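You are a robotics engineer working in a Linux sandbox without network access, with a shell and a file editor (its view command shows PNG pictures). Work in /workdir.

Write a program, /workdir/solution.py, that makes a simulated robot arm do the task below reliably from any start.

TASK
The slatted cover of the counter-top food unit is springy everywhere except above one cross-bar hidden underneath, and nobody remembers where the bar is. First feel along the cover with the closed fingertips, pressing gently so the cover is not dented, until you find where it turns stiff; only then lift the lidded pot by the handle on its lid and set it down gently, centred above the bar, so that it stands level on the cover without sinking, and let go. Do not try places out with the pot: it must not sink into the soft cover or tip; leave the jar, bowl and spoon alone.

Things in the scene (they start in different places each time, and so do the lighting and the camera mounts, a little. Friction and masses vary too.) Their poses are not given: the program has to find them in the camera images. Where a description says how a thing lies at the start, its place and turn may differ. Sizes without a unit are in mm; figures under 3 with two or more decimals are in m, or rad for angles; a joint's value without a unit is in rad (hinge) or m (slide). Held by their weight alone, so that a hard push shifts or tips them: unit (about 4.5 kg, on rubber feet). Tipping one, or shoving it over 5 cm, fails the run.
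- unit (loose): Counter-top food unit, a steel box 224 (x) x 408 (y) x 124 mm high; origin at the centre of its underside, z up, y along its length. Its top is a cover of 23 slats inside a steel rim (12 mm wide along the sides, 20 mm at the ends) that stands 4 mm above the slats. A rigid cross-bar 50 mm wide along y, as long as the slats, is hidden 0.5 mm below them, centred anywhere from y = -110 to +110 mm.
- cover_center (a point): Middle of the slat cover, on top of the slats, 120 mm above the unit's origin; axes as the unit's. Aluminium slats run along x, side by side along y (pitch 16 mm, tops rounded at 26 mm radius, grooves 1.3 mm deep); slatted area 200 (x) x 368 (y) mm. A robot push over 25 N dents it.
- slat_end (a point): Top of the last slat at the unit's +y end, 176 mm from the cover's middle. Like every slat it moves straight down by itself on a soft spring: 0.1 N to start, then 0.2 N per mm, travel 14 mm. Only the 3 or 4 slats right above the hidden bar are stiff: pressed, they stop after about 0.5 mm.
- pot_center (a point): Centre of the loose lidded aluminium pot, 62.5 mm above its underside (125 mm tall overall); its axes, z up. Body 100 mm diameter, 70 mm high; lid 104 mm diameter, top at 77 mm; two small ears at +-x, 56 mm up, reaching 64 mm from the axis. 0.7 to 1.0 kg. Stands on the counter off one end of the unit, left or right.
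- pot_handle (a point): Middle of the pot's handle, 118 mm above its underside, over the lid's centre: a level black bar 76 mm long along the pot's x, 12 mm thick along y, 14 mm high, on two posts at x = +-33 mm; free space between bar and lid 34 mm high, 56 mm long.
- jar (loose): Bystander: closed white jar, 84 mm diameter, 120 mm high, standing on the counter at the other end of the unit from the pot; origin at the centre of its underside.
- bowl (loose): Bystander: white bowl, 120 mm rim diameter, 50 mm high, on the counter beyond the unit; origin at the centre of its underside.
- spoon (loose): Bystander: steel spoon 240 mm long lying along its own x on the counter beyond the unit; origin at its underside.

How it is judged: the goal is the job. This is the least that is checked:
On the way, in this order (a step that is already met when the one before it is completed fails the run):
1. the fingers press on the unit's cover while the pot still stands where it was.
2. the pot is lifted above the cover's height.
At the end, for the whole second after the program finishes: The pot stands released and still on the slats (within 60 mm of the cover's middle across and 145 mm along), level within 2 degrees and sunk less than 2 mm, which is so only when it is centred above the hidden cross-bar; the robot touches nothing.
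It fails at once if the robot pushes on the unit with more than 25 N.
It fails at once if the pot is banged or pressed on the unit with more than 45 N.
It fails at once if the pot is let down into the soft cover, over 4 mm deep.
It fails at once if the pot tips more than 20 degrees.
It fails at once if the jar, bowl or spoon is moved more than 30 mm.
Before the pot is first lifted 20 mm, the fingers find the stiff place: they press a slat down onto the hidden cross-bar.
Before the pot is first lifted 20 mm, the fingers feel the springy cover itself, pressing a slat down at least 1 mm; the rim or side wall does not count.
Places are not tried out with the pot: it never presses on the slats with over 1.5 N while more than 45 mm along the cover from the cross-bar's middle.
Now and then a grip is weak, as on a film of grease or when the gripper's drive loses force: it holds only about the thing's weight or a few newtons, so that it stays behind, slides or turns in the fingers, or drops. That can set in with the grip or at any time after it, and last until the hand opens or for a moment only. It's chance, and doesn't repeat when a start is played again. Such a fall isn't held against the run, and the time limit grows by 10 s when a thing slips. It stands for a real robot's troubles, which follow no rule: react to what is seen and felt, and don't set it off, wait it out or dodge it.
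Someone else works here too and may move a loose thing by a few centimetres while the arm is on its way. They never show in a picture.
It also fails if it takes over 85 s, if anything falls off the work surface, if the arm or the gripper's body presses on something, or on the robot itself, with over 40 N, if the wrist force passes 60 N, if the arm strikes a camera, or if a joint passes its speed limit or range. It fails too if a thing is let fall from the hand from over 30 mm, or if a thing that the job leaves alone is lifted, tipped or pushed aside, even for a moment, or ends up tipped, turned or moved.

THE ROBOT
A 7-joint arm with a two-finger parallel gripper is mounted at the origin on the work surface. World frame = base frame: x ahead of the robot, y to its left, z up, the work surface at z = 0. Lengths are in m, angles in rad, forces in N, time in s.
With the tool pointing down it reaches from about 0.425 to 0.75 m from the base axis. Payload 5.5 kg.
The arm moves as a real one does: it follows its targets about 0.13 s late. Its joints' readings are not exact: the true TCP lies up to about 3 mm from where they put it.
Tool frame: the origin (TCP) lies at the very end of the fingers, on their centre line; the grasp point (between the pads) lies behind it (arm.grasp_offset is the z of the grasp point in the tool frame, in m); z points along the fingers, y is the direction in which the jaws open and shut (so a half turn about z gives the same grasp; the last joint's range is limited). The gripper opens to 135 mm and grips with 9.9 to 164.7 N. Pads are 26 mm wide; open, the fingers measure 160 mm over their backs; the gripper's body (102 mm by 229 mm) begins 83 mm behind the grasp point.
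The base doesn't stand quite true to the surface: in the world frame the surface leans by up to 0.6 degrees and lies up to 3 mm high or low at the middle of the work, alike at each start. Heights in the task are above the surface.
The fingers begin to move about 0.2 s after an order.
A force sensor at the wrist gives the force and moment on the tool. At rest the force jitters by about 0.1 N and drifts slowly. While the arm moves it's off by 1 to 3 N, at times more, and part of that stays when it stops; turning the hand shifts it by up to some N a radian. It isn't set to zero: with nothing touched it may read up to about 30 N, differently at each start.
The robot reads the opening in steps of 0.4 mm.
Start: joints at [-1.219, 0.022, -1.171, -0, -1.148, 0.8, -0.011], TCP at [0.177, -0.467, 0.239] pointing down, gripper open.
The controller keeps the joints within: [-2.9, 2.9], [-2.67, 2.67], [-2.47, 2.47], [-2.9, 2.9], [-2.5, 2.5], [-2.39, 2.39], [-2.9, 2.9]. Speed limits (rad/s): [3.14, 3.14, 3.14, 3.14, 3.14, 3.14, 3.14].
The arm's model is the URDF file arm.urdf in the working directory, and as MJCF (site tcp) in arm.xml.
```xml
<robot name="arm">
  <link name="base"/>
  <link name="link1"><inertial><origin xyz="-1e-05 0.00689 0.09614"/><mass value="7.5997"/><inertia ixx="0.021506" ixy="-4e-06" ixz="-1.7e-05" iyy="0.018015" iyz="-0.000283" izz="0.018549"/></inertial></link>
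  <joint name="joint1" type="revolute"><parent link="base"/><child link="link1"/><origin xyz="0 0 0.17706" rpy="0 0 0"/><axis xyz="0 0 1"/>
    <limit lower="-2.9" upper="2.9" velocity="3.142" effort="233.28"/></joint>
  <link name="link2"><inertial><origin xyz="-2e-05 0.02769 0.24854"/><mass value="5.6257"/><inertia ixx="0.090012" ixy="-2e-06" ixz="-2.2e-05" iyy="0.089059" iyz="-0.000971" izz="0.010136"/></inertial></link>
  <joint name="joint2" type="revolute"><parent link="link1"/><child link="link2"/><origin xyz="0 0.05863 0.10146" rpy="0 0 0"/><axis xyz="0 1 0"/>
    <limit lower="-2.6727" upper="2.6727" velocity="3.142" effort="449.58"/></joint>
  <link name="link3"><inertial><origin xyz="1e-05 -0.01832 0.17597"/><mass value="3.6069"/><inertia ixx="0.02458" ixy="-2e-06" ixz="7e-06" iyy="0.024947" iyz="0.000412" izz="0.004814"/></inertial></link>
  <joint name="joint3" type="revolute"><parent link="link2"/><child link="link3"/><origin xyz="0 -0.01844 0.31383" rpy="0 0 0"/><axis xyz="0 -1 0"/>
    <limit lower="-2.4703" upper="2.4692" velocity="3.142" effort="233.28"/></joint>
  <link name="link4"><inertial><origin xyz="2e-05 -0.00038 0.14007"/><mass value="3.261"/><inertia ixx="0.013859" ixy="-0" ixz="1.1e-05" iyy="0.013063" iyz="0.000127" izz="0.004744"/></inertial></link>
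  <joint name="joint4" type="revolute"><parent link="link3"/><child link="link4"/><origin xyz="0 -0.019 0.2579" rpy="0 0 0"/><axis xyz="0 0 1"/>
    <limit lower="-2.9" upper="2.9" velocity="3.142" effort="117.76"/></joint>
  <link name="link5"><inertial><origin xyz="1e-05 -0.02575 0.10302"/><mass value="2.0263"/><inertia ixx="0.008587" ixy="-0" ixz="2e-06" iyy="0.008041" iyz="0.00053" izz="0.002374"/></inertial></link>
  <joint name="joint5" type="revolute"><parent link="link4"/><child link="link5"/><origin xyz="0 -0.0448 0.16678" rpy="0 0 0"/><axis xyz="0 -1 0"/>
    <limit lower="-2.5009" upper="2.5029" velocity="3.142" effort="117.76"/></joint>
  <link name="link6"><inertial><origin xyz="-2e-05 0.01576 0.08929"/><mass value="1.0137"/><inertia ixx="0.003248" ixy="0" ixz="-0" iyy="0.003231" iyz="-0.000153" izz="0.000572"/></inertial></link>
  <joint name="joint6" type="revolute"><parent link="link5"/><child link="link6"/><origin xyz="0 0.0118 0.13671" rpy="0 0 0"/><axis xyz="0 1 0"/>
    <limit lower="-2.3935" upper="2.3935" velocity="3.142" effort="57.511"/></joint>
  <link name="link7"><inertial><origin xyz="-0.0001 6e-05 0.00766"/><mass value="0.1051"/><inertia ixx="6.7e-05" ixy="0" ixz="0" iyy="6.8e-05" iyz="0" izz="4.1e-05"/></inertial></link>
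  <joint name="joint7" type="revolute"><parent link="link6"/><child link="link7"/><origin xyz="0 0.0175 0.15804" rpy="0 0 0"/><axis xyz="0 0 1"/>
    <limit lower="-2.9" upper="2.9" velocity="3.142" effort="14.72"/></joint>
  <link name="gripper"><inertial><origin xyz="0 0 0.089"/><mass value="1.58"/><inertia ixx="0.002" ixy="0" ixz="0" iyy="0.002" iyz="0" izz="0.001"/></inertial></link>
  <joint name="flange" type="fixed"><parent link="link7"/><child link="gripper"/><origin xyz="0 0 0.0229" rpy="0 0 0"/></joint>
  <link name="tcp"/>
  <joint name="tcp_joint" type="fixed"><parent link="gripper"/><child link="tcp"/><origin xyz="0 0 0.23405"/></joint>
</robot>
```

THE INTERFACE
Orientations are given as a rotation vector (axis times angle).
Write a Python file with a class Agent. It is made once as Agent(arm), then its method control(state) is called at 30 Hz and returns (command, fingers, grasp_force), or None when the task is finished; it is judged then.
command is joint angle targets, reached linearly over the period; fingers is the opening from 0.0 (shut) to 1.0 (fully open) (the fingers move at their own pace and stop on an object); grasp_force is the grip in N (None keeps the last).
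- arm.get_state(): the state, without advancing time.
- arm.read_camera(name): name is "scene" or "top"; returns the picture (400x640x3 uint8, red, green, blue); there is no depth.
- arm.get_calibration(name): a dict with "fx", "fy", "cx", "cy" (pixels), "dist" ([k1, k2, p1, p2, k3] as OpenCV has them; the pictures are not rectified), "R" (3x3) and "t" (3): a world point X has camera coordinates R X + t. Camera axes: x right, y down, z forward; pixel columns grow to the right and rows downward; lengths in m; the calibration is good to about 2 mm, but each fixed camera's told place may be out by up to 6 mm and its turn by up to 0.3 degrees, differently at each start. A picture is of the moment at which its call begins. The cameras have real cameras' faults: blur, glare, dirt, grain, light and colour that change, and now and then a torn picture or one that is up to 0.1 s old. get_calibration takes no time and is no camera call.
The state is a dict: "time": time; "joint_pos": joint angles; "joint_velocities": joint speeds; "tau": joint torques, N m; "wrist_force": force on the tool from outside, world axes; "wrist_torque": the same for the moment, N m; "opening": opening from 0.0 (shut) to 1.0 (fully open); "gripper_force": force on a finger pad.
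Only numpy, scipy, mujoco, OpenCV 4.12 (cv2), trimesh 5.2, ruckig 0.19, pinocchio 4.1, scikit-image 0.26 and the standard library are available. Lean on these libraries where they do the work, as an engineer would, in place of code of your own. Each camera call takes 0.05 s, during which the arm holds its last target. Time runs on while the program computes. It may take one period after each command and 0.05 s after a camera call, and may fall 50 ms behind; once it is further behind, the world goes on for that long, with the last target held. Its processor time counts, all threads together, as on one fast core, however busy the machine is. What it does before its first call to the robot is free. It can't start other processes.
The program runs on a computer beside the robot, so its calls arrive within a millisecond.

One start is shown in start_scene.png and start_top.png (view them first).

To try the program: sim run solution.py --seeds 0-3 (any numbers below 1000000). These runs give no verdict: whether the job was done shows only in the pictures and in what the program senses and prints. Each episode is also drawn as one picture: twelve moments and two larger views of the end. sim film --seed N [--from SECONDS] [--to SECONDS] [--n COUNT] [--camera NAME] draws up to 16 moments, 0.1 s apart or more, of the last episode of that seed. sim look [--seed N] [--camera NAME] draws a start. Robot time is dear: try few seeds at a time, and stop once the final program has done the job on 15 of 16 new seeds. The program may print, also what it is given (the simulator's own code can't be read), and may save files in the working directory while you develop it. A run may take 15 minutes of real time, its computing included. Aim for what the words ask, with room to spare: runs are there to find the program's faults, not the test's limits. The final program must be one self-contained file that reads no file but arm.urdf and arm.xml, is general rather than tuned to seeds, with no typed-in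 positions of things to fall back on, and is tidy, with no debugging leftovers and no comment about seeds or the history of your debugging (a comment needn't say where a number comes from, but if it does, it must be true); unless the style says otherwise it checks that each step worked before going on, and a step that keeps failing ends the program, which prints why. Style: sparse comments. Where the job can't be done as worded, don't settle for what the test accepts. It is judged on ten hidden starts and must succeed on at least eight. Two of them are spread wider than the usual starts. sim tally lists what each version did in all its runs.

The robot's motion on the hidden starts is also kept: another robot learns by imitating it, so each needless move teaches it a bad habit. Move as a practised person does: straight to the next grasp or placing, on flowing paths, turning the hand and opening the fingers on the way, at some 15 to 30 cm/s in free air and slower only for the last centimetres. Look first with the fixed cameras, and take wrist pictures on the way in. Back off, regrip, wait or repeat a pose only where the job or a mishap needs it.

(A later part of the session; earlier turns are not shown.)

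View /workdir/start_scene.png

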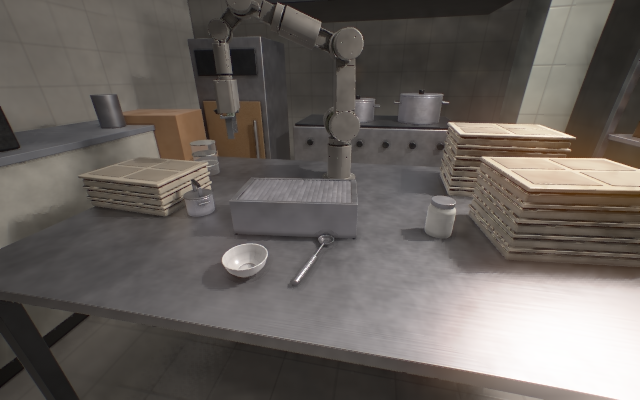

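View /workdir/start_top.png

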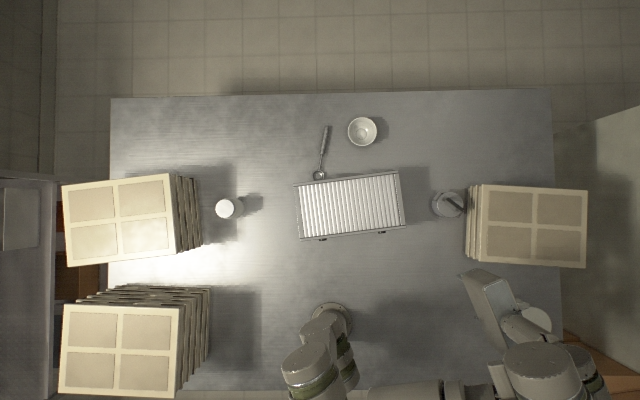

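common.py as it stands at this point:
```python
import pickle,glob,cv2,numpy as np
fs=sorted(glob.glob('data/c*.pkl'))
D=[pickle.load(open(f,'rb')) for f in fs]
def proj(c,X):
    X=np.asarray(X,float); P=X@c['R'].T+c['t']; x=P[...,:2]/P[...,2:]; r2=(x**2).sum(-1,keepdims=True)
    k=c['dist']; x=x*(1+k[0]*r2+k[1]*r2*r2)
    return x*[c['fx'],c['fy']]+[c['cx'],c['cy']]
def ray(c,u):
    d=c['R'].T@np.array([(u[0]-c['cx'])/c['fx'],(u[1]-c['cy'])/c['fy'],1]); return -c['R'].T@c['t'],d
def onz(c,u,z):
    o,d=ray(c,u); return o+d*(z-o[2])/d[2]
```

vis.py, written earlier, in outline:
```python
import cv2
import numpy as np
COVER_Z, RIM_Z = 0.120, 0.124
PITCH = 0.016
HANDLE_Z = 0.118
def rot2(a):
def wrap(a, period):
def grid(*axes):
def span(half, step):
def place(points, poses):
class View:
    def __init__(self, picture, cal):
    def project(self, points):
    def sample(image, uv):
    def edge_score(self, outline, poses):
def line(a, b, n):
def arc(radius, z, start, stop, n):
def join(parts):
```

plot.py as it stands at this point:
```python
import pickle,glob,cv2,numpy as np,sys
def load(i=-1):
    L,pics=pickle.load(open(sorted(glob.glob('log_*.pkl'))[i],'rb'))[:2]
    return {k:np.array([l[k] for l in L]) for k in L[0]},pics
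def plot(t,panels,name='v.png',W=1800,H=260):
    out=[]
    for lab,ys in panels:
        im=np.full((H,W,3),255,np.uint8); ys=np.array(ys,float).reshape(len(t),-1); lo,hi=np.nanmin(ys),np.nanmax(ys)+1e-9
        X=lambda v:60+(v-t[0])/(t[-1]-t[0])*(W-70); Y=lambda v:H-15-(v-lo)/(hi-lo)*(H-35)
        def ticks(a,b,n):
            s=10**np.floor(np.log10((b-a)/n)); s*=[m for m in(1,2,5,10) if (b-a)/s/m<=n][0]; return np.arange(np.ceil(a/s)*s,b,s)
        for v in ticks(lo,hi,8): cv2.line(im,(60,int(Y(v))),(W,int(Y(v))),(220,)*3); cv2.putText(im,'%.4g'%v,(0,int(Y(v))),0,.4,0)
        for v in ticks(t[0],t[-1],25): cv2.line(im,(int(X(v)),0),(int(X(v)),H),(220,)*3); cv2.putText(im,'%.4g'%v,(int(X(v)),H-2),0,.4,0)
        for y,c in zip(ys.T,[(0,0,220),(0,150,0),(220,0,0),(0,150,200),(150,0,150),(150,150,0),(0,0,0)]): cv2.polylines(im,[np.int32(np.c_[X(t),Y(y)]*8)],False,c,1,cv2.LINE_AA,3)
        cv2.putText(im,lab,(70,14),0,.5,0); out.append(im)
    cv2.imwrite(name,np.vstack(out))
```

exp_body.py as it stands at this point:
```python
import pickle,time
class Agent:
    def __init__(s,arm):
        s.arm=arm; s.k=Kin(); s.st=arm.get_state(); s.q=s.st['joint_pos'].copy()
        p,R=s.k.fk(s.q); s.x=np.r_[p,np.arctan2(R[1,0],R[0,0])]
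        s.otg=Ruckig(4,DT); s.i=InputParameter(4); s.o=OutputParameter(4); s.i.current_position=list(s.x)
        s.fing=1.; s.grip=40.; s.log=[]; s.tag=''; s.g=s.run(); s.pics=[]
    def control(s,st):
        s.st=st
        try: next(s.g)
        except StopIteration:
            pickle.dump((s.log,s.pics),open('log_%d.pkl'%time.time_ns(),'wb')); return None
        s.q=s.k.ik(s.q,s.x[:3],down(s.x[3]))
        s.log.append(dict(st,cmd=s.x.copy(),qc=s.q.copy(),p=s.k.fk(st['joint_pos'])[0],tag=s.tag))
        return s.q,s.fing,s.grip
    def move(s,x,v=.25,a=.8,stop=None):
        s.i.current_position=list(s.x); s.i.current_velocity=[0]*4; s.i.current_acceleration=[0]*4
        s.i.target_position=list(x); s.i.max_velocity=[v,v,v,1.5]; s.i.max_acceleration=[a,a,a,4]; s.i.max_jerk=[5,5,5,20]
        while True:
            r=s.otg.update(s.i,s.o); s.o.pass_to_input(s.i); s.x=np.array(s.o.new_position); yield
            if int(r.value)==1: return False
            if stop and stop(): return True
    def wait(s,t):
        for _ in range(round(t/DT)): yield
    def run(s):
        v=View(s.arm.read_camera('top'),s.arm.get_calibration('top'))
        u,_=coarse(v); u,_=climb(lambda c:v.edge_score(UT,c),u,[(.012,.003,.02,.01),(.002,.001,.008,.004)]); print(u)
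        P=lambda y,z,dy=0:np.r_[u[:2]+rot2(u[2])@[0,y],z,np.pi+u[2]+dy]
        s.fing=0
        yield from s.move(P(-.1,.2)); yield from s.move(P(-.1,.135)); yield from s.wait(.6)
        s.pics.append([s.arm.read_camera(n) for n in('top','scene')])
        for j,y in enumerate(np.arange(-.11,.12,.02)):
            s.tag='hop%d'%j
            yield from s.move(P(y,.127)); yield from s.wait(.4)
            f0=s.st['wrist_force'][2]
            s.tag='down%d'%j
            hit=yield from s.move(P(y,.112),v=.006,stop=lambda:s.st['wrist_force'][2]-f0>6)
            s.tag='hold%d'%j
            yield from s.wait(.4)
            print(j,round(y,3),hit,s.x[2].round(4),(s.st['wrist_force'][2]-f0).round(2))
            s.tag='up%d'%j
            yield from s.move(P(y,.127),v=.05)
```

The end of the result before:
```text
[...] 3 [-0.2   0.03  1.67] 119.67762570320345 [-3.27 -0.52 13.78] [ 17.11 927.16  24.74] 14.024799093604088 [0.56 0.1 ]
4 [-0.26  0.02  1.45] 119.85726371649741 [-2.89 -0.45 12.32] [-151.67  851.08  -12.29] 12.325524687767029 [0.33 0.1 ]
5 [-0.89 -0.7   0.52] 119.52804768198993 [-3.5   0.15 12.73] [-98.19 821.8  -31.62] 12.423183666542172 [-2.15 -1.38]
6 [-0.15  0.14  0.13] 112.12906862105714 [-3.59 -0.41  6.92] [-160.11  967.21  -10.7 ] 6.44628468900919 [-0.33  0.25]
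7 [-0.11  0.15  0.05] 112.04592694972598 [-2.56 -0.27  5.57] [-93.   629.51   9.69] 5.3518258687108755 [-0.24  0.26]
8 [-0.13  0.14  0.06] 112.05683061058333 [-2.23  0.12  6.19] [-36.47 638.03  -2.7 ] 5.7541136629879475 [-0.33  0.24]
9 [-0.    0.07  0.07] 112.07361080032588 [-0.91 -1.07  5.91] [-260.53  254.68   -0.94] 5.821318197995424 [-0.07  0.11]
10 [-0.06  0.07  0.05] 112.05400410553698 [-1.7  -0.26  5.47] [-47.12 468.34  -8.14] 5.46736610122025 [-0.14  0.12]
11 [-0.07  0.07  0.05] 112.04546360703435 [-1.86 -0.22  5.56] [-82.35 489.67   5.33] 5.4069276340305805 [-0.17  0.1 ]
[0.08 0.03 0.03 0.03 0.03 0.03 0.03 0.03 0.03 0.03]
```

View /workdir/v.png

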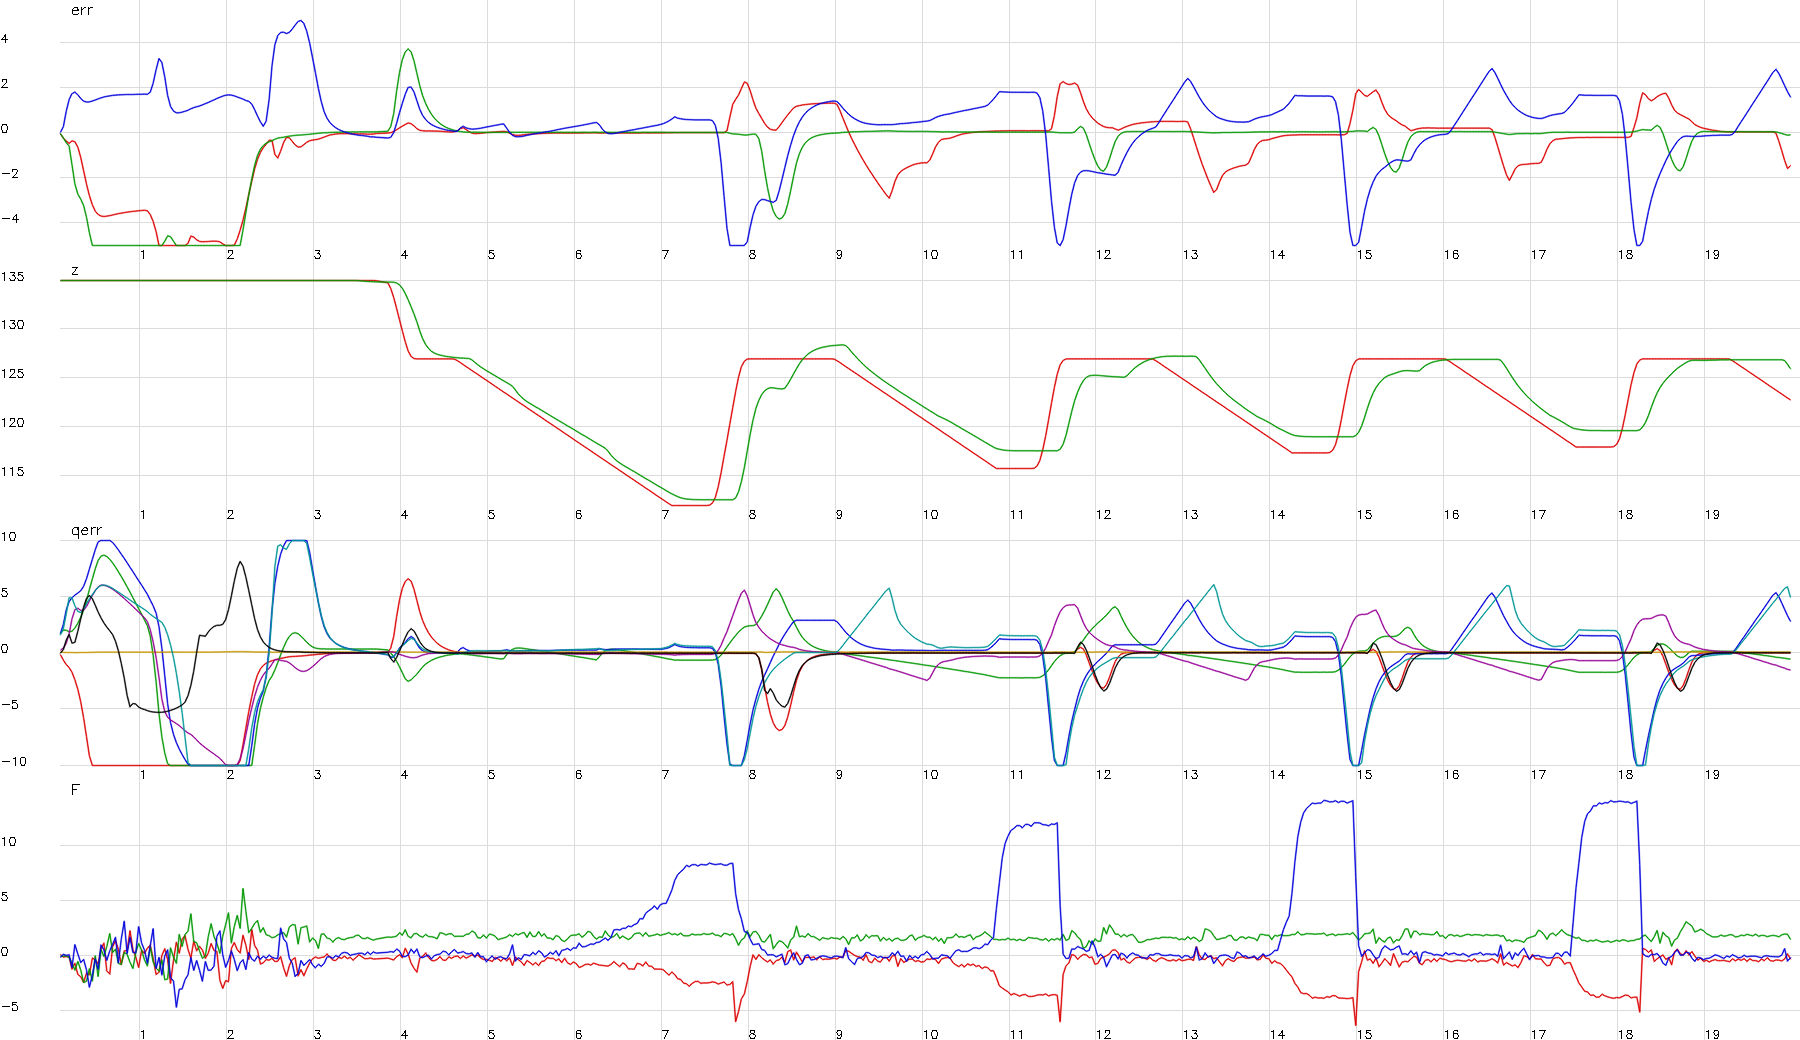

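```bash
cd /workdir; cat > pot.py <<'E'
def pot_outline(view, near, base=0.0):
    """The pot's round edges as seen from this camera; they do not depend on its turn."""
    look = view.eye[:2] - near[:2]
    a = np.arctan2(look[1], look[0])
    parts = [arc(0.052, base + 0.075, 0, 2 * np.pi, 28), arc(0.049, base + 0.002, a - 1.2, a + 1.2, 10)]
    if view.eye[2] < 2 * np.linalg.norm(look):
        for s in (-1, 1):
            x, y = 0.05 * np.cos(a + s * np.pi / 2), 0.05 * np.sin(a + s * np.pi / 2)
            parts.append(line((x, y, base), (x, y, base + 0.07), 8))
    return join(parts)


def handle_score(view, poses, base=0.0):
    """How much darker than both its sides the handle bar is at each pose."""
    poses = np.float32(poses)
    bar = place([(x, 0, base + HANDLE_Z) for x in np.linspace(-0.033, 0.033, 9)], poses)
    axis = (bar[:, -1] - bar[:, 0]) / 0.066
    side = np.cross(axis, view.eye - bar[:, 4])
    side /= np.linalg.norm(side, axis=1, keepdims=True)
    half = 0.006 * np.hypot(side[:, :1], side[:, 1:2]) + 0.007 * np.abs(side[:, 2:])
    at = lambda offset: view.sample(view.log, view.project(bar + (side * offset)[:, None]))
    dark = (at(0.4 * half) + at(-0.4 * half)) / 2
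    a, b = (np.tanh((at(s * (half + 0.004)) - dark) / 0.3) for s in (-1, 1))
    return (0.5 * np.minimum(a, b) + 0.25 * (a + b)).mean(1)


def pot_scores(view, near, offsets, yaws, base=0.0):
    spots = near[:2] + offsets
    round_ = view.edge_score(pot_outline(view, near, base), np.c_[spots, 0 * spots[:, 0]])
    poses = np.c_[np.repeat(spots, len(yaws), 0), np.tile(yaws, len(spots))]
    return poses, np.repeat(round_, len(yaws)), handle_score(view, poses, base)
E
cat > t3.py <<'E'
from common import *
from vis import *
import time
from skimage.feature import peak_local_max
exec(open('pot.py').read())
U=np.load('U.npy')
def fit(v,p,r,wb=.5):
    P,a,b=pot_scores(v,p,grid(span(r[0],.003),span(r[1],.003)),np.arange(0,np.pi,np.pi/24) if len(p)==2 else p[2]+span(.2,.1)); p=P[(a+wb*b).argmax()]
    P,a,b=pot_scores(v,p,grid(span(.003,.001),span(.003,.001)),p[2]+span(.1,.02)); i=(a+wb*b).argmax(); return P[i],a[i],b[i]
ims=[];out=[]
for k,d in enumerate(D):
    t=time.time()
    v=View(d['img']['top'][0],d['cal']['top']); s=View(d['img']['scene'][0],d['cal']['scene'])
    cands=[]
    for sg in(-1,1):
        near=np.array([.5,sg*.38]); xs,ys=span(.25,.004),span(.2,.004); G=near+grid(xs,ys); G=np.c_[G,0*G[:,0]]
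        A=v.edge_score(pot_outline(v,near),G).reshape(len(xs),-1); B=s.edge_score(pot_outline(s,near),G).reshape(len(xs),-1)
        S=A+cv2.dilate(B,np.ones((11,7)))
        for i in peak_local_max(S,4,num_peaks=3): cands.append((G.reshape(len(xs),-1,3)[tuple(i)][:2],S[tuple(i)]))
    res=[]
    for c,sc in cands:
        p,a,b=fit(v,c,(.006,.006)); p2,a2,b2=fit(s,p,(.024,.015)); res.append((a+a2+.5*(b+b2),p,p2,np.round([sc,a,b,a2,b2],2)))
    res.sort(key=lambda r:-r[0]); _,p,p2,q=res[0]; out.append((p,p2))
    print(k,p.round(3),((p2-p)*1000).round(),q,round(res[0][0],2),'next',round(res[1][0],2),res[1][3],round(time.time()-t,2))
    r=[]
    for vv,pp in((v,p),(s,p2)):
        uv=np.vstack([vv.project(place(pot_outline(vv,pp)[0],[*pp[:2],0]))[0],vv.project(place([(x,0,.118) for x in np.linspace(-.038,.038,7)],pp))[0]]); c=uv.mean(0).astype(int)
        im=vv.picture[c[1]-25:c[1]+25,c[0]-25:c[0]+25,::-1]; im=cv2.resize(cv2.normalize(im,None,0,255,32),None,fx=5,fy=5,interpolation=cv2.INTER_CUBIC)
        for u in uv: cv2.circle(im,tuple(((u-c+25+.5)*5-.5).round().astype(int)),1,(0,0,255),-1)
        r.append(im)
    ims.append(np.hstack(r))
cv2.imwrite('v.png',np.vstack([np.hstack(ims[i:i+4]) for i in range(0,20,4)]))
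E
python t3.py
```

View /workdir/v.png

```text
0 [0.412 0.406 1.511] [ 7. -1. 60.] [0.61 0.33 0.87 0.27 0.34] 1.21 next 0.55 [ 0.55  0.3   0.04  0.23 -0.01] 0.25
1 [ 0.531 -0.421  0.564] [ 8.  8. 40.] [0.71 0.21 0.82 0.4  0.97] 1.51 next 0.54 [ 0.61  0.36 -0.02  0.27 -0.16] 0.19
2 [ 0.49  -0.339  1.138] [  -7.   -9. -100.] [0.68 0.45 0.95 0.26 0.86] 1.61 next 0.56 [ 0.45  0.2   0.14  0.29 -0.  ] 0.18
3 [ 0.574 -0.303  1.269] [-3.  2. 20.] [0.62 0.36 0.88 0.32 0.9 ] 1.57 next 0.58 [ 0.54  0.31 -0.    0.25  0.02] 0.17
4 [0.549 0.302 0.745] [ -4.  -1. -80.] [0.75 0.35 0.94 0.43 0.95] 1.72 next 0.66 [0.67 0.38 0.04 0.23 0.08] 0.17
5 [ 0.535 -0.414  1.198] [-1. -3.  0.] [0.44 0.27 0.95 0.2  0.96] 1.42 next 0.4 [ 0.48  0.3  -0.01  0.18 -0.15] 0.17
6 [0.53  0.392 0.473] [-7. -3. 20.] [0.6  0.29 0.45 0.3  0.47] 1.04 next 0.58 [0.36 0.23 0.12 0.16 0.26] 0.16
7 [ 0.46  -0.383  2.134] [-17.   4. -80.] [0.55 0.22 0.88 0.32 0.76] 1.36 next 0.66 [ 0.55  0.35 -0.02  0.13  0.36] 0.16
8 [0.438 0.308 1.611] [   8.   -1. -100.] [0.74 0.38 0.96 0.4  0.91] 1.72 next 0.6 [ 0.54  0.38  0.11  0.19 -0.05] 0.17
9 [0.461 0.468 3.071] [ -1.   5. -40.] [0.84 0.34 0.84 0.5  0.69] 1.61 next 0.84 [0.27 0.11 0.75 0.13 0.45] 0.18
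10 [0.54  0.442 1.198] [-15.   0. -40.] [0.63 0.27 0.75 0.39 0.82] 1.45 next 0.54 [ 0.39 -0.01  0.27  0.31  0.2 ] 0.18
11 [ 0.58  -0.296  2.658] [ -3.  -5. -20.] [0.61 0.26 0.85 0.32 0.87] 1.43 next 0.5 [0.42 0.13 0.03 0.31 0.1 ] 0.18
12 [0.444 0.464 0.333] [  10.  -10. -240.] [0.85 0.44 0.85 0.39 0.44] 1.48 next 0.72 [0.38 0.26 0.34 0.12 0.34] 0.17
13 [ 0.535 -0.374  2.114] [ -15.    0. -160.] [0.54 0.23 0.93 0.31 0.92] 1.46 next 1.0 [0.49 0.17 0.17 0.31 0.88] 0.17
14 [0.408 0.281 2.114] [ -6.  -5. -80.] [0.48 0.23 0.94 0.24 0.85] 1.37 next 0.59 [0.35 0.22 0.03 0.11 0.49] 0.17
15 [0.427 0.415 0.987] [   1.   -2. -100.] [0.66 0.34 0.91 0.35 0.54] 1.42 next 0.71 [0.37 0.08 0.61 0.25 0.15] 0.17
16 [0.414 0.264 1.983] [ 11.   8. -80.] [0.57 0.26 0.91 0.32 0.33] 1.21 next 0.52 [0.44 0.26 0.05 0.17 0.14] 0.17
17 [ 0.48  -0.326  1.943] [  11.   -2. -120.] [0.66 0.34 0.93 0.35 0.87] 1.59 next 0.65 [0.34 0.22 0.03 0.02 0.79] 0.17
18 [0.389 0.427 0.544] [  4.   1. 200.] [0.75 0.4  0.58 0.39 0.34] 1.24 next 0.56 [0.5  0.32 0.05 0.11 0.21] 0.17
19 [0.534 0.439 1.138] [-17.  -1. 100.] [0.72 0.4  0.64 0.34 0.81] 1.46 next 0.7 [0.43 0.08 0.23 0.21 0.6 ] 0.16
```

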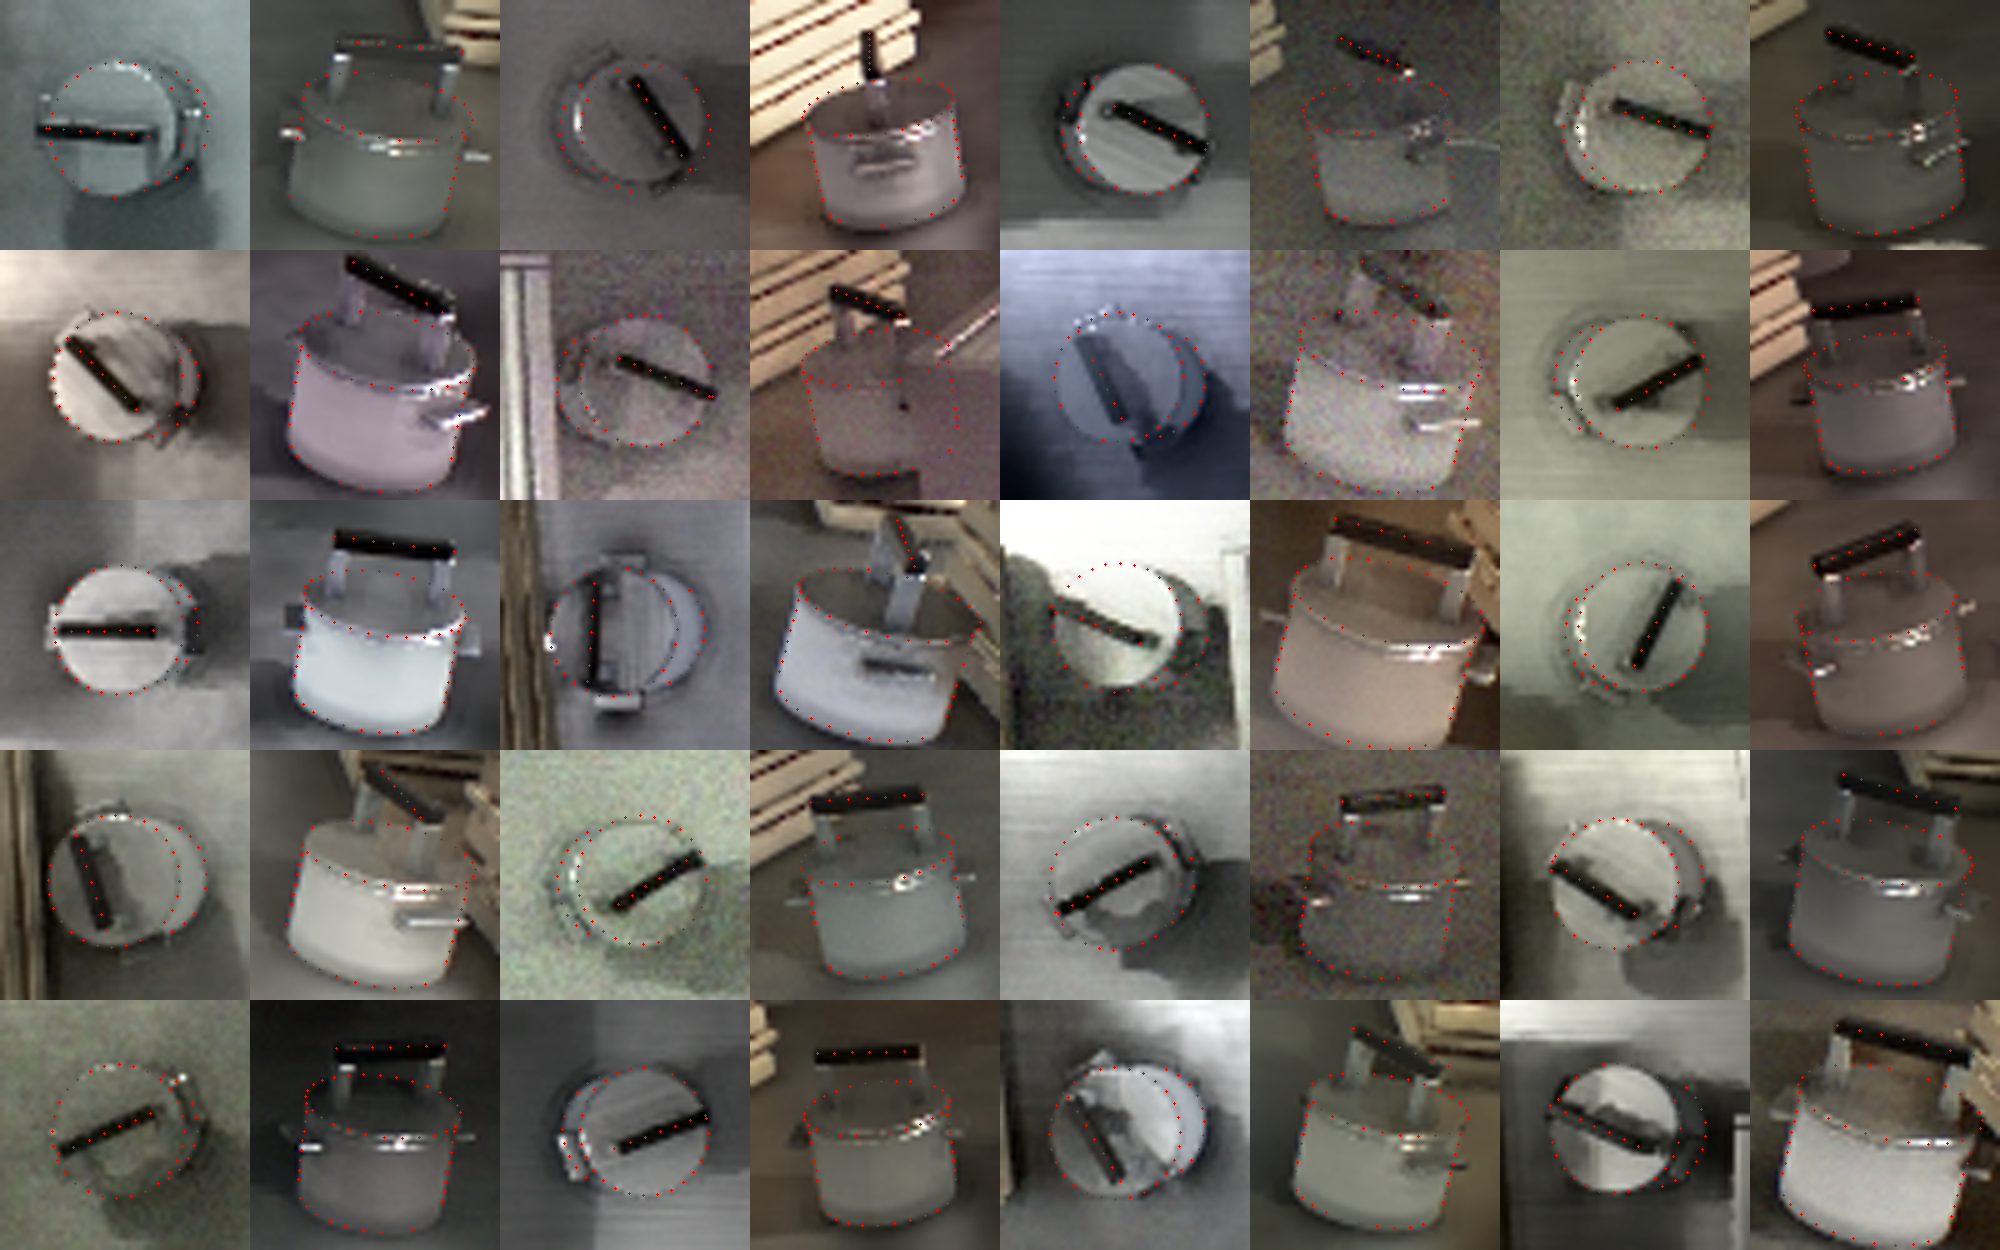

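```bash
cd /workdir; python - <<'E'
from common import *
from plot import load
from vis import *
L,pics=load(); c=D[3]['cal']['scene']
i=np.where(L['tag']=='hop0')[0][0]-1; p=L['p'][i]; yaw=L['cmd'][i,3]-np.pi
im=cv2.resize(pics[0][1][90:210,260:380,::-1],None,fx=10,fy=10,interpolation=cv2.INTER_CUBIC)
def dr(a,b,col):
    uv=proj(c,place([a,b],[p[0],p[1],yaw])[0]+[0,0,p[2]]); uv=((uv-[260,90]+.5)*10).astype(int); cv2.line(im,tuple(uv[0]),tuple(uv[1]),col,1)
for z in(.0945,.11,.125,.22): dr((.037,-.1145,z),(.037,.1145,z),(0,0,255))
for s in(-1,1): dr((.037,s*.1145,.0945),(.037,s*.1145,.22),(0,0,255)); dr((.037,s*.1145,.11),(-.037,s*.1145,.11),(0,255,0))
dr((.013,-.012,0),(.013,.012,0),(0,0,255))
cv2.imwrite('v.png',im)
def tri(d,ut,us):
    A=[];b=[]
    for n,u in(('top',ut),('scene',us)):
        o,r=ray(d['cal'][n],u); r/=np.linalg.norm(r); M=np.eye(3)-np.outer(r,r); A.append(M); b.append(M@o)
    return np.linalg.lstsq(np.vstack(A),np.hstack(b),rcond=None)[0]
ims=[]
for d in D:
    v=View(d['img']['top'][0],d['cal']['top'])
    P=np.stack(np.meshgrid(np.arange(.75,.2,-.003),np.arange(.7,-.7,-.003),[0.],indexing='ij'),-1)[:,:,0]
    r=v.sample(v.picture,v.project(P)).astype(np.float32); r=cv2.GaussianBlur(r,(0,0),1.5)
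    ch=np.log(r[...,0]+5)+np.log(r[...,1]+5)-2*np.log(r[...,2]+5); ch-=np.median(ch)
    ims.append(np.clip(ch*400+60,0,255))
cv2.imwrite('v2.png',np.vstack([np.hstack(ims[i:i+4]) for i in range(0,20,4)]).astype(np.uint8))
E
```

View /workdir/v.png

View /workdir/v2.png

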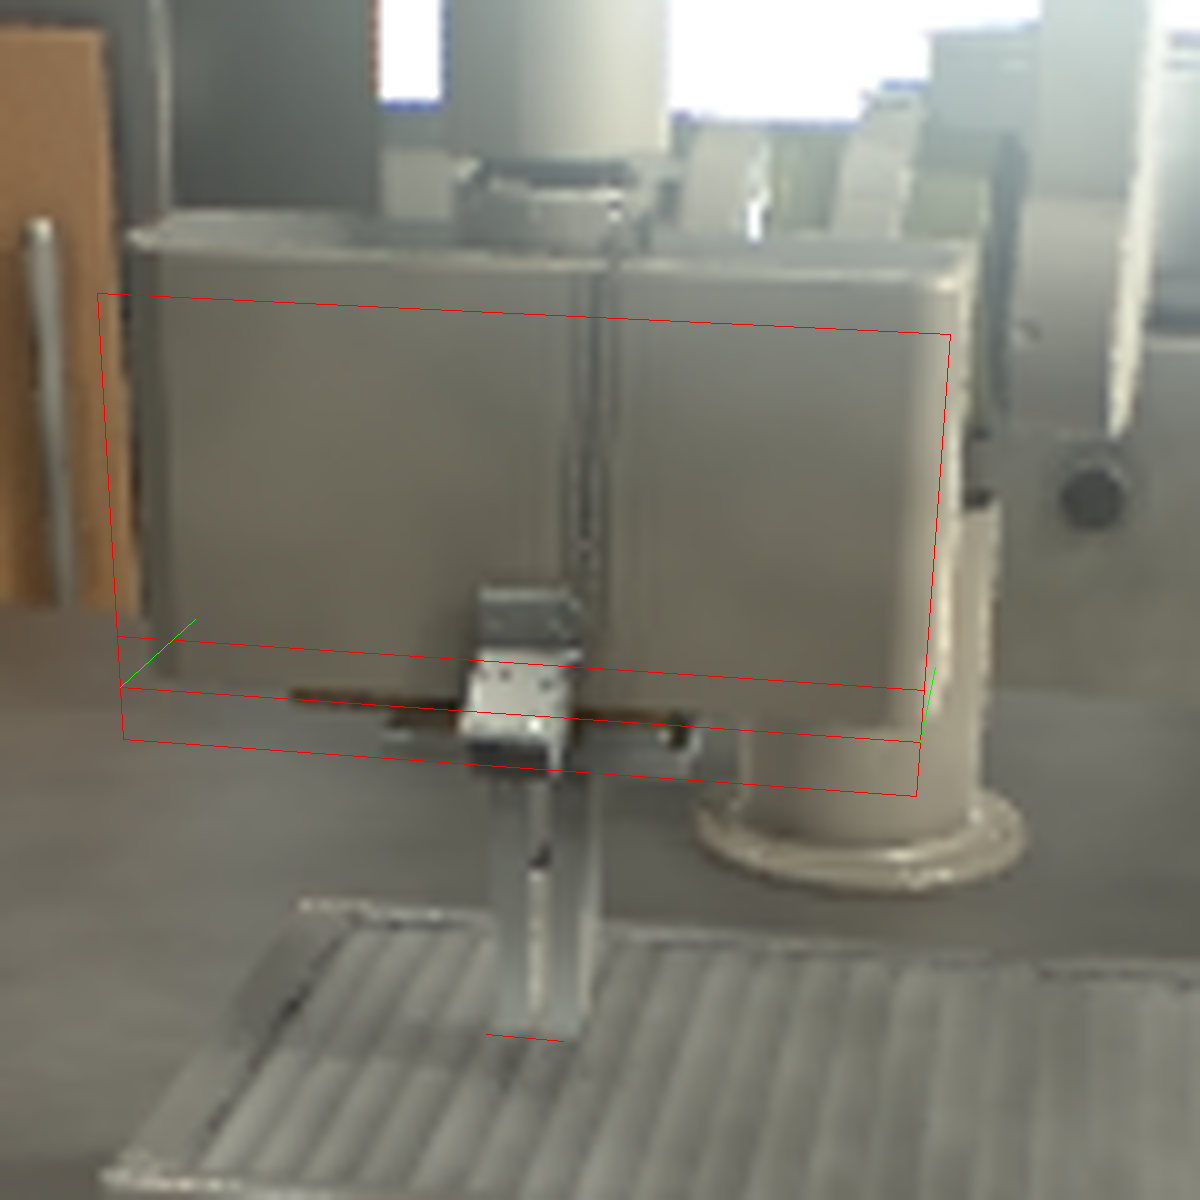

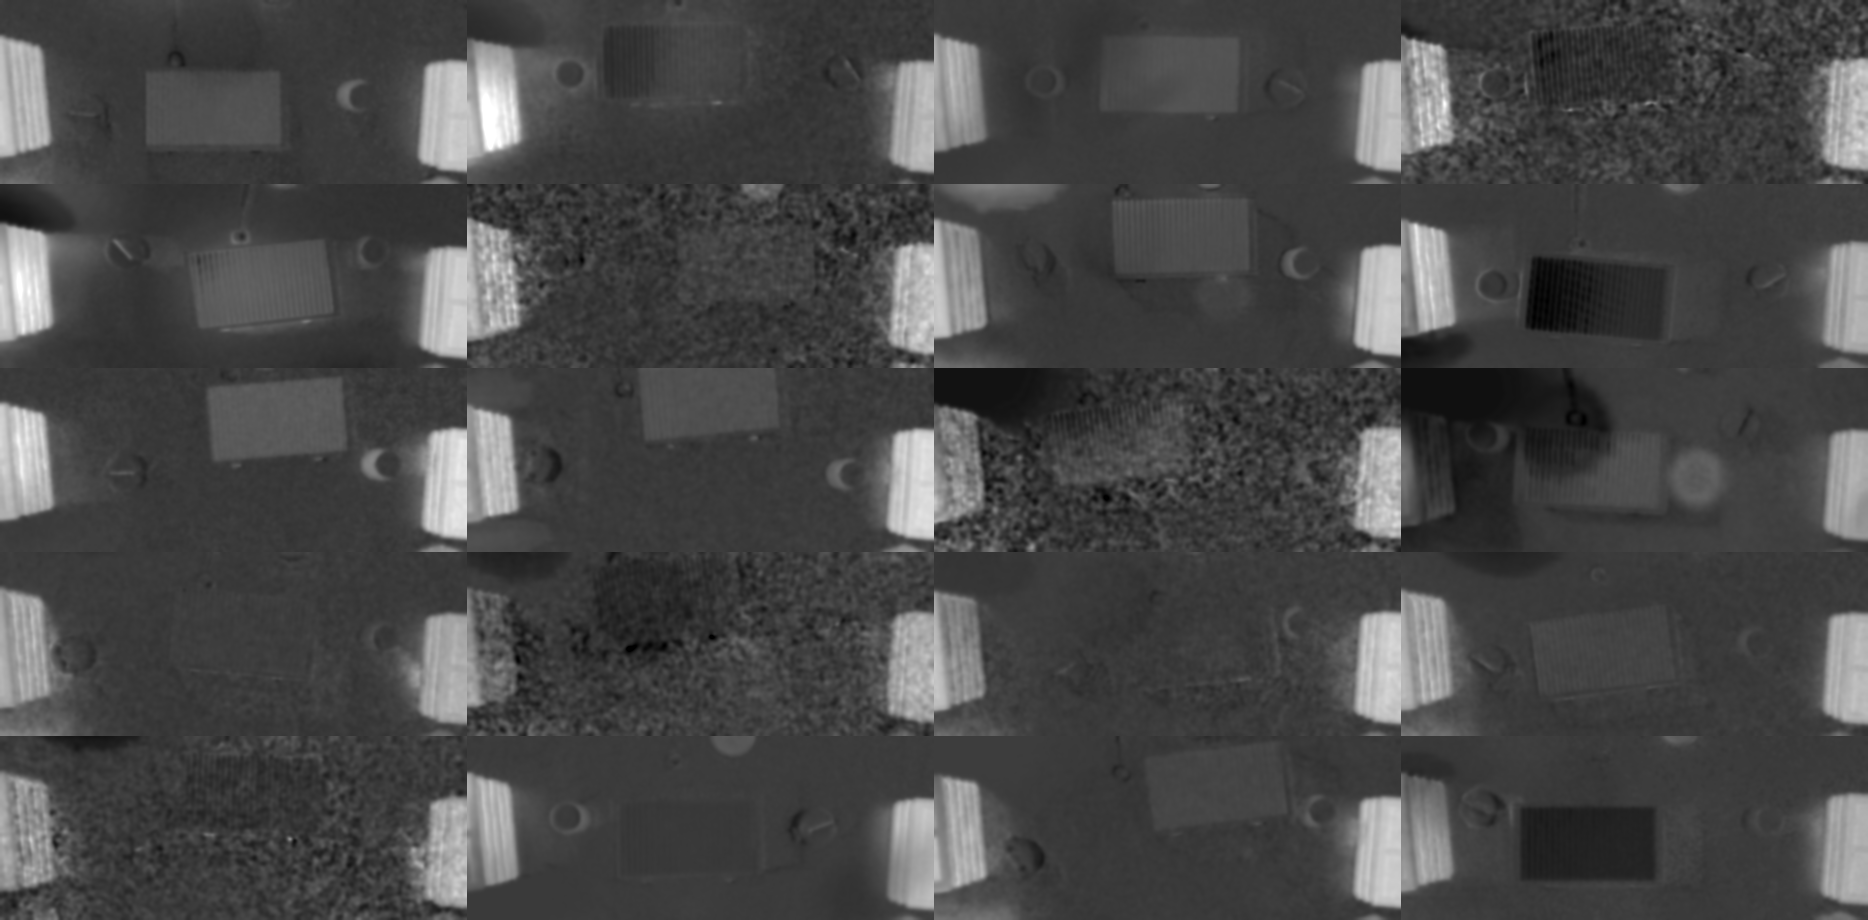

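```bash
cd /workdir; cat > motion.py <<'E'
import mujoco
from ruckig import InputParameter, Ruckig, Trajectory
from scipy.spatial.transform import Rotation
DT = 1 / 30


def tool_rotation(yaw, lean):
    """Fingers down, tool x at heading yaw, leaning about the jaw axis."""
    return Rotation.from_euler("ZYX", [yaw, lean, np.pi]).as_matrix()


class Kinematics:
    def __init__(self):
        self.model = mujoco.MjModel.from_xml_path("arm.xml")
        self.data = mujoco.MjData(self.model)

    def forward(self, q):
        self.data.qpos[:] = q
        mujoco.mj_kinematics(self.model, self.data)
        return self.data.site_xpos[0].copy(), self.data.site_xmat[0].reshape(3, 3).copy()

    def inverse(self, q, pose):
        target, jac = tool_rotation(*pose[3:]), np.zeros((6, 7))
        for _ in range(3):
            p, R = self.forward(q)
            mujoco.mj_comPos(self.model, self.data)
            mujoco.mj_jacSite(self.model, self.data, jac[:3], jac[3:], 0)
            error = np.r_[pose[:3] - p, Rotation.from_matrix(target @ R.T).as_rotvec()]
            q = q + jac.T @ np.linalg.solve(jac @ jac.T + 1e-4 * np.eye(6), error)
        return q


class Stroke:
    """A straight, jerk-limited change of the pose (x, y, z, yaw, lean)."""

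    def __init__(self, change, speed, accel=0.7, delay=0.0):
        self.change, self.time = np.array(change, float), -delay
        self.length = max(np.linalg.norm(self.change[:3]), 0.2 * np.abs(self.change[3:]).max(), 1e-6)
        limits, self.profile = InputParameter(1), Trajectory(1)
        limits.target_position = [self.length]
        limits.max_velocity, limits.max_acceleration, limits.max_jerk = [speed], [accel], [8 * accel]
        Ruckig(1).calculate(limits, self.profile)
        self.duration = self.profile.duration

    def share(self, time):
        return self.profile.at_time(float(np.clip(time, 0, self.duration)))[0][0] / self.length

    @property
    def left(self):
        return self.duration - self.time


class Path:
    """The commanded pose: overlapping strokes add up to one flowing motion."""

    def __init__(self, pose):
        self.reset(pose)

    def reset(self, pose):
        self.pose, self.goal, self.strokes = np.array(pose), np.array(pose), []

    def add(self, stroke):
        self.goal = self.goal + stroke.change
        self.strokes.append(stroke)
        return stroke

    def step(self):
        for s in self.strokes:
            s.time += DT
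        self.strokes = [s for s in self.strokes if s.left > 0]
        self.pose = self.goal - sum(s.change * (1 - s.share(s.time)) for s in self.strokes)
        return self.pose
E
cat > exp_body.py <<'E'
import pickle,time
UP=np.array([0,0,1.,0,0])
class Agent:
    def __init__(s,arm):
        s.arm=arm; s.k=Kinematics(); s.st=arm.get_state(); s.q=s.st['joint_pos'].copy()
        p,R=s.k.forward(s.q); s.path=Path(np.r_[p,np.arctan2(R[1,0],R[0,0]),0])
        s.fing=1.; s.grip=40.; s.log=[]; s.tag=''; s.g=s.run(); s.pics=[]; s.level=None
    def control(s,st):
        s.st=st; s.tcp=s.k.forward(st['joint_pos'])[0]
        try: next(s.g)
        except StopIteration:
            pickle.dump((s.log,s.pics),open('log_%d.pkl'%time.time_ns(),'wb')); return None
        s.q=s.k.inverse(s.q,s.path.step())
        s.log.append(dict(st,cmd=s.path.pose.copy(),qc=s.q.copy(),p=s.tcp,tag=s.tag))
        return s.q,s.fing,s.grip
    def until(s,st,left=0):
        while st.left>left: yield
    def press(s,u,y):
        xy=u[:2]+rot2(u[2])@[0,y]; P=s.path
        st=P.add(Stroke(np.r_[xy-P.goal[:2],0,np.pi+u[2]-P.goal[3],0],.28,delay=.12))
        if s.level is None:
            d=Stroke(UP*(.129-P.goal[2]),.15); d.time=-(st.duration+.3-d.duration); st=P.add(d)
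            yield from s.until(st,0)
        else:
            yield from s.until(st,.15); P.add(Stroke(UP*(s.level+.003-P.goal[2]),.05)); yield from s.until(st,.05)
        P.add(Stroke(UP*-.03,.007)); touch=None
        while True:
            yield
            f=2*s.st['gripper_force']; z=s.tcp[2]
            if touch is None and f>.05: touch=z+min(f,.3)/800; zp=z
            if touch is not None:
                depth=touch-z
                stiff=f>1.0+750*depth
                if stiff or depth>.009: break
        s.level=touch
        print(round(y*1e3),((s.tcp[:2]-u[:2])@rot2(u[2])*1e3).round(1),'touch',round(touch*1e3,2),'depth',round(depth*1e3,2),'f',round(f,1),stiff,round(s.st['time'],1))
        P.reset(np.r_[P.pose[:2],z,P.pose[3:]]); P.add(Stroke(UP*(touch+.006-z),.08,1.5))
        return stiff,depth
    def run(s):
        v=View(s.arm.read_camera('top'),s.arm.get_calibration('top'))
        u,_=coarse(v); u,_=climb(lambda c:v.edge_score(UT,c),u,[(.012,.003,.02,.01),(.002,.001,.008,.004)]); print(u)
        s.fing=0; r=[]
        for y in(-.08,-.03,.03,.08):
            r.append((y,*(yield from s.press(u,y))))
        c=np.mean([a[0] for a in r if a[2]<.004])
        for y in c+span(.077,.007): yield from s.press(u,y)
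E
(cat vis.py; sed -n '/^UT=/,/^if __name/p' t1.py | head -n -1; cat motion.py exp_body.py) > exp.py; sim run exp.py --seeds 5
python - <<'E'
from plot import *
L,pics=load(); t=L['time']; m=(t>0)&(t<20)
plot(t[m],[('z',np.minimum(np.c_[L['cmd'][m,2],L['p'][m,2]]*1e3,135)),('xerr',np.clip((L['p']-L['cmd'][:,:3])[m][:,:2]*1e3,-5,5)),('F',L['wrist_force'][m]-L['wrist_force'][0]),('gf',2*L['gripper_force'][m]),('open',L['opening'][m]*135)])
E
```

View /workdir/v.png

```text
seed 5: ran (49.68 s)
  peaks (forces smoothed over 0.04 s; joint_speed as a share of its limit): {'wrist_N': 12.2, 'joint_speed': 0.19}
  printed:
    [ 0.585      -0.037       0.02620373]
    -80 [  0. -80.] touch 120.63 depth 1.59 f 5.4 True 4.4
    -30 [ -0.7 -29.9] touch 120.64 depth 0.76 f 4.3 True 5.9
    30 [ 0.1 29.9] touch 120.57 depth 9.05 f 5.6 False 8.7
    80 [-0.2 80. ] touch 120.75 depth 9.11 f 6.0 False 11.4
    -132 [  -0.  -131.9] touch 119.99 depth 9.04 f 5.6 False 14.7
    -125 [   0.2 -127.4] touch 119.05 depth -1.2 f 0.2 True 15.3
    -118 [ 1.000e-01 -1.179e+02] touch 120.34 depth 9.03 f 5.7 False 17.6
    -111 [  -0.7 -110.7] touch 120.54 depth 9.0 f 5.9 False 20.1
    -104 [  -0.7 -104.2] touch 120.48 depth 9.16 f 5.9 False 22.6
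    -97 [ -0.5 -96.7] touch 120.4 depth 8.27 f 7.5 True 24.9
    -90 [ -0.6 -89.7] touch 120.59 depth 3.99 f 4.0 True 26.6
    -83 [ -0.8 -82.7] touch 120.56 depth 1.74 f 4.1 True 27.9
    -76 [ -0.9 -75.6] touch 120.53 depth 1.48 f 5.9 True 29.2
    -69 [ -0.7 -68.7] touch 120.38 depth 1.47 f 3.2 True 30.6
    -62 [ -0.9 -61.7] touch 120.63 depth 0.83 f 4.4 True 31.8
    -55 [ -1.  -54.7] touch 120.48 depth 0.85 f 1.7 True 33.0
    -48 [ -0.3 -47.8] touch 120.57 depth 0.68 f 2.3 True 34.2
    -41 [ -1.3 -40.6] touch 120.52 depth 0.67 f 5.9 True 35.5
    -34 [ -0.6 -33.8] touch 120.5 depth 0.86 f 7.5 True 36.7
    -27 [ -0.9 -27.3] touch 120.62 depth 0.79 f 9.5 True 38.0
    -20 [ -1.1 -20.3] touch 120.37 depth 1.05 f 4.3 True 39.3
    -13 [ -0.6 -12.9] touch 120.6 depth 0.78 f 4.6 True 40.5
    -6 [-1.  -5.8] touch 120.49 depth 0.88 f 5.5 True 41.8
    1 [-0.7  1.2] touch 120.63 depth 2.25 f 5.1 True 43.2
    8 [-0.8  8.2] touch 120.66 depth 2.27 f 6.8 True 44.6
    15 [-0.9 15.2] touch 120.8 depth 3.9 f 4.4 True 46.3
    22 [-0.8 22.2] touch 120.77 depth 6.84 f 6.7 True 48.4
seed 5 drawn, picture: /workdir/pics/film_22_5.png
1 run
```

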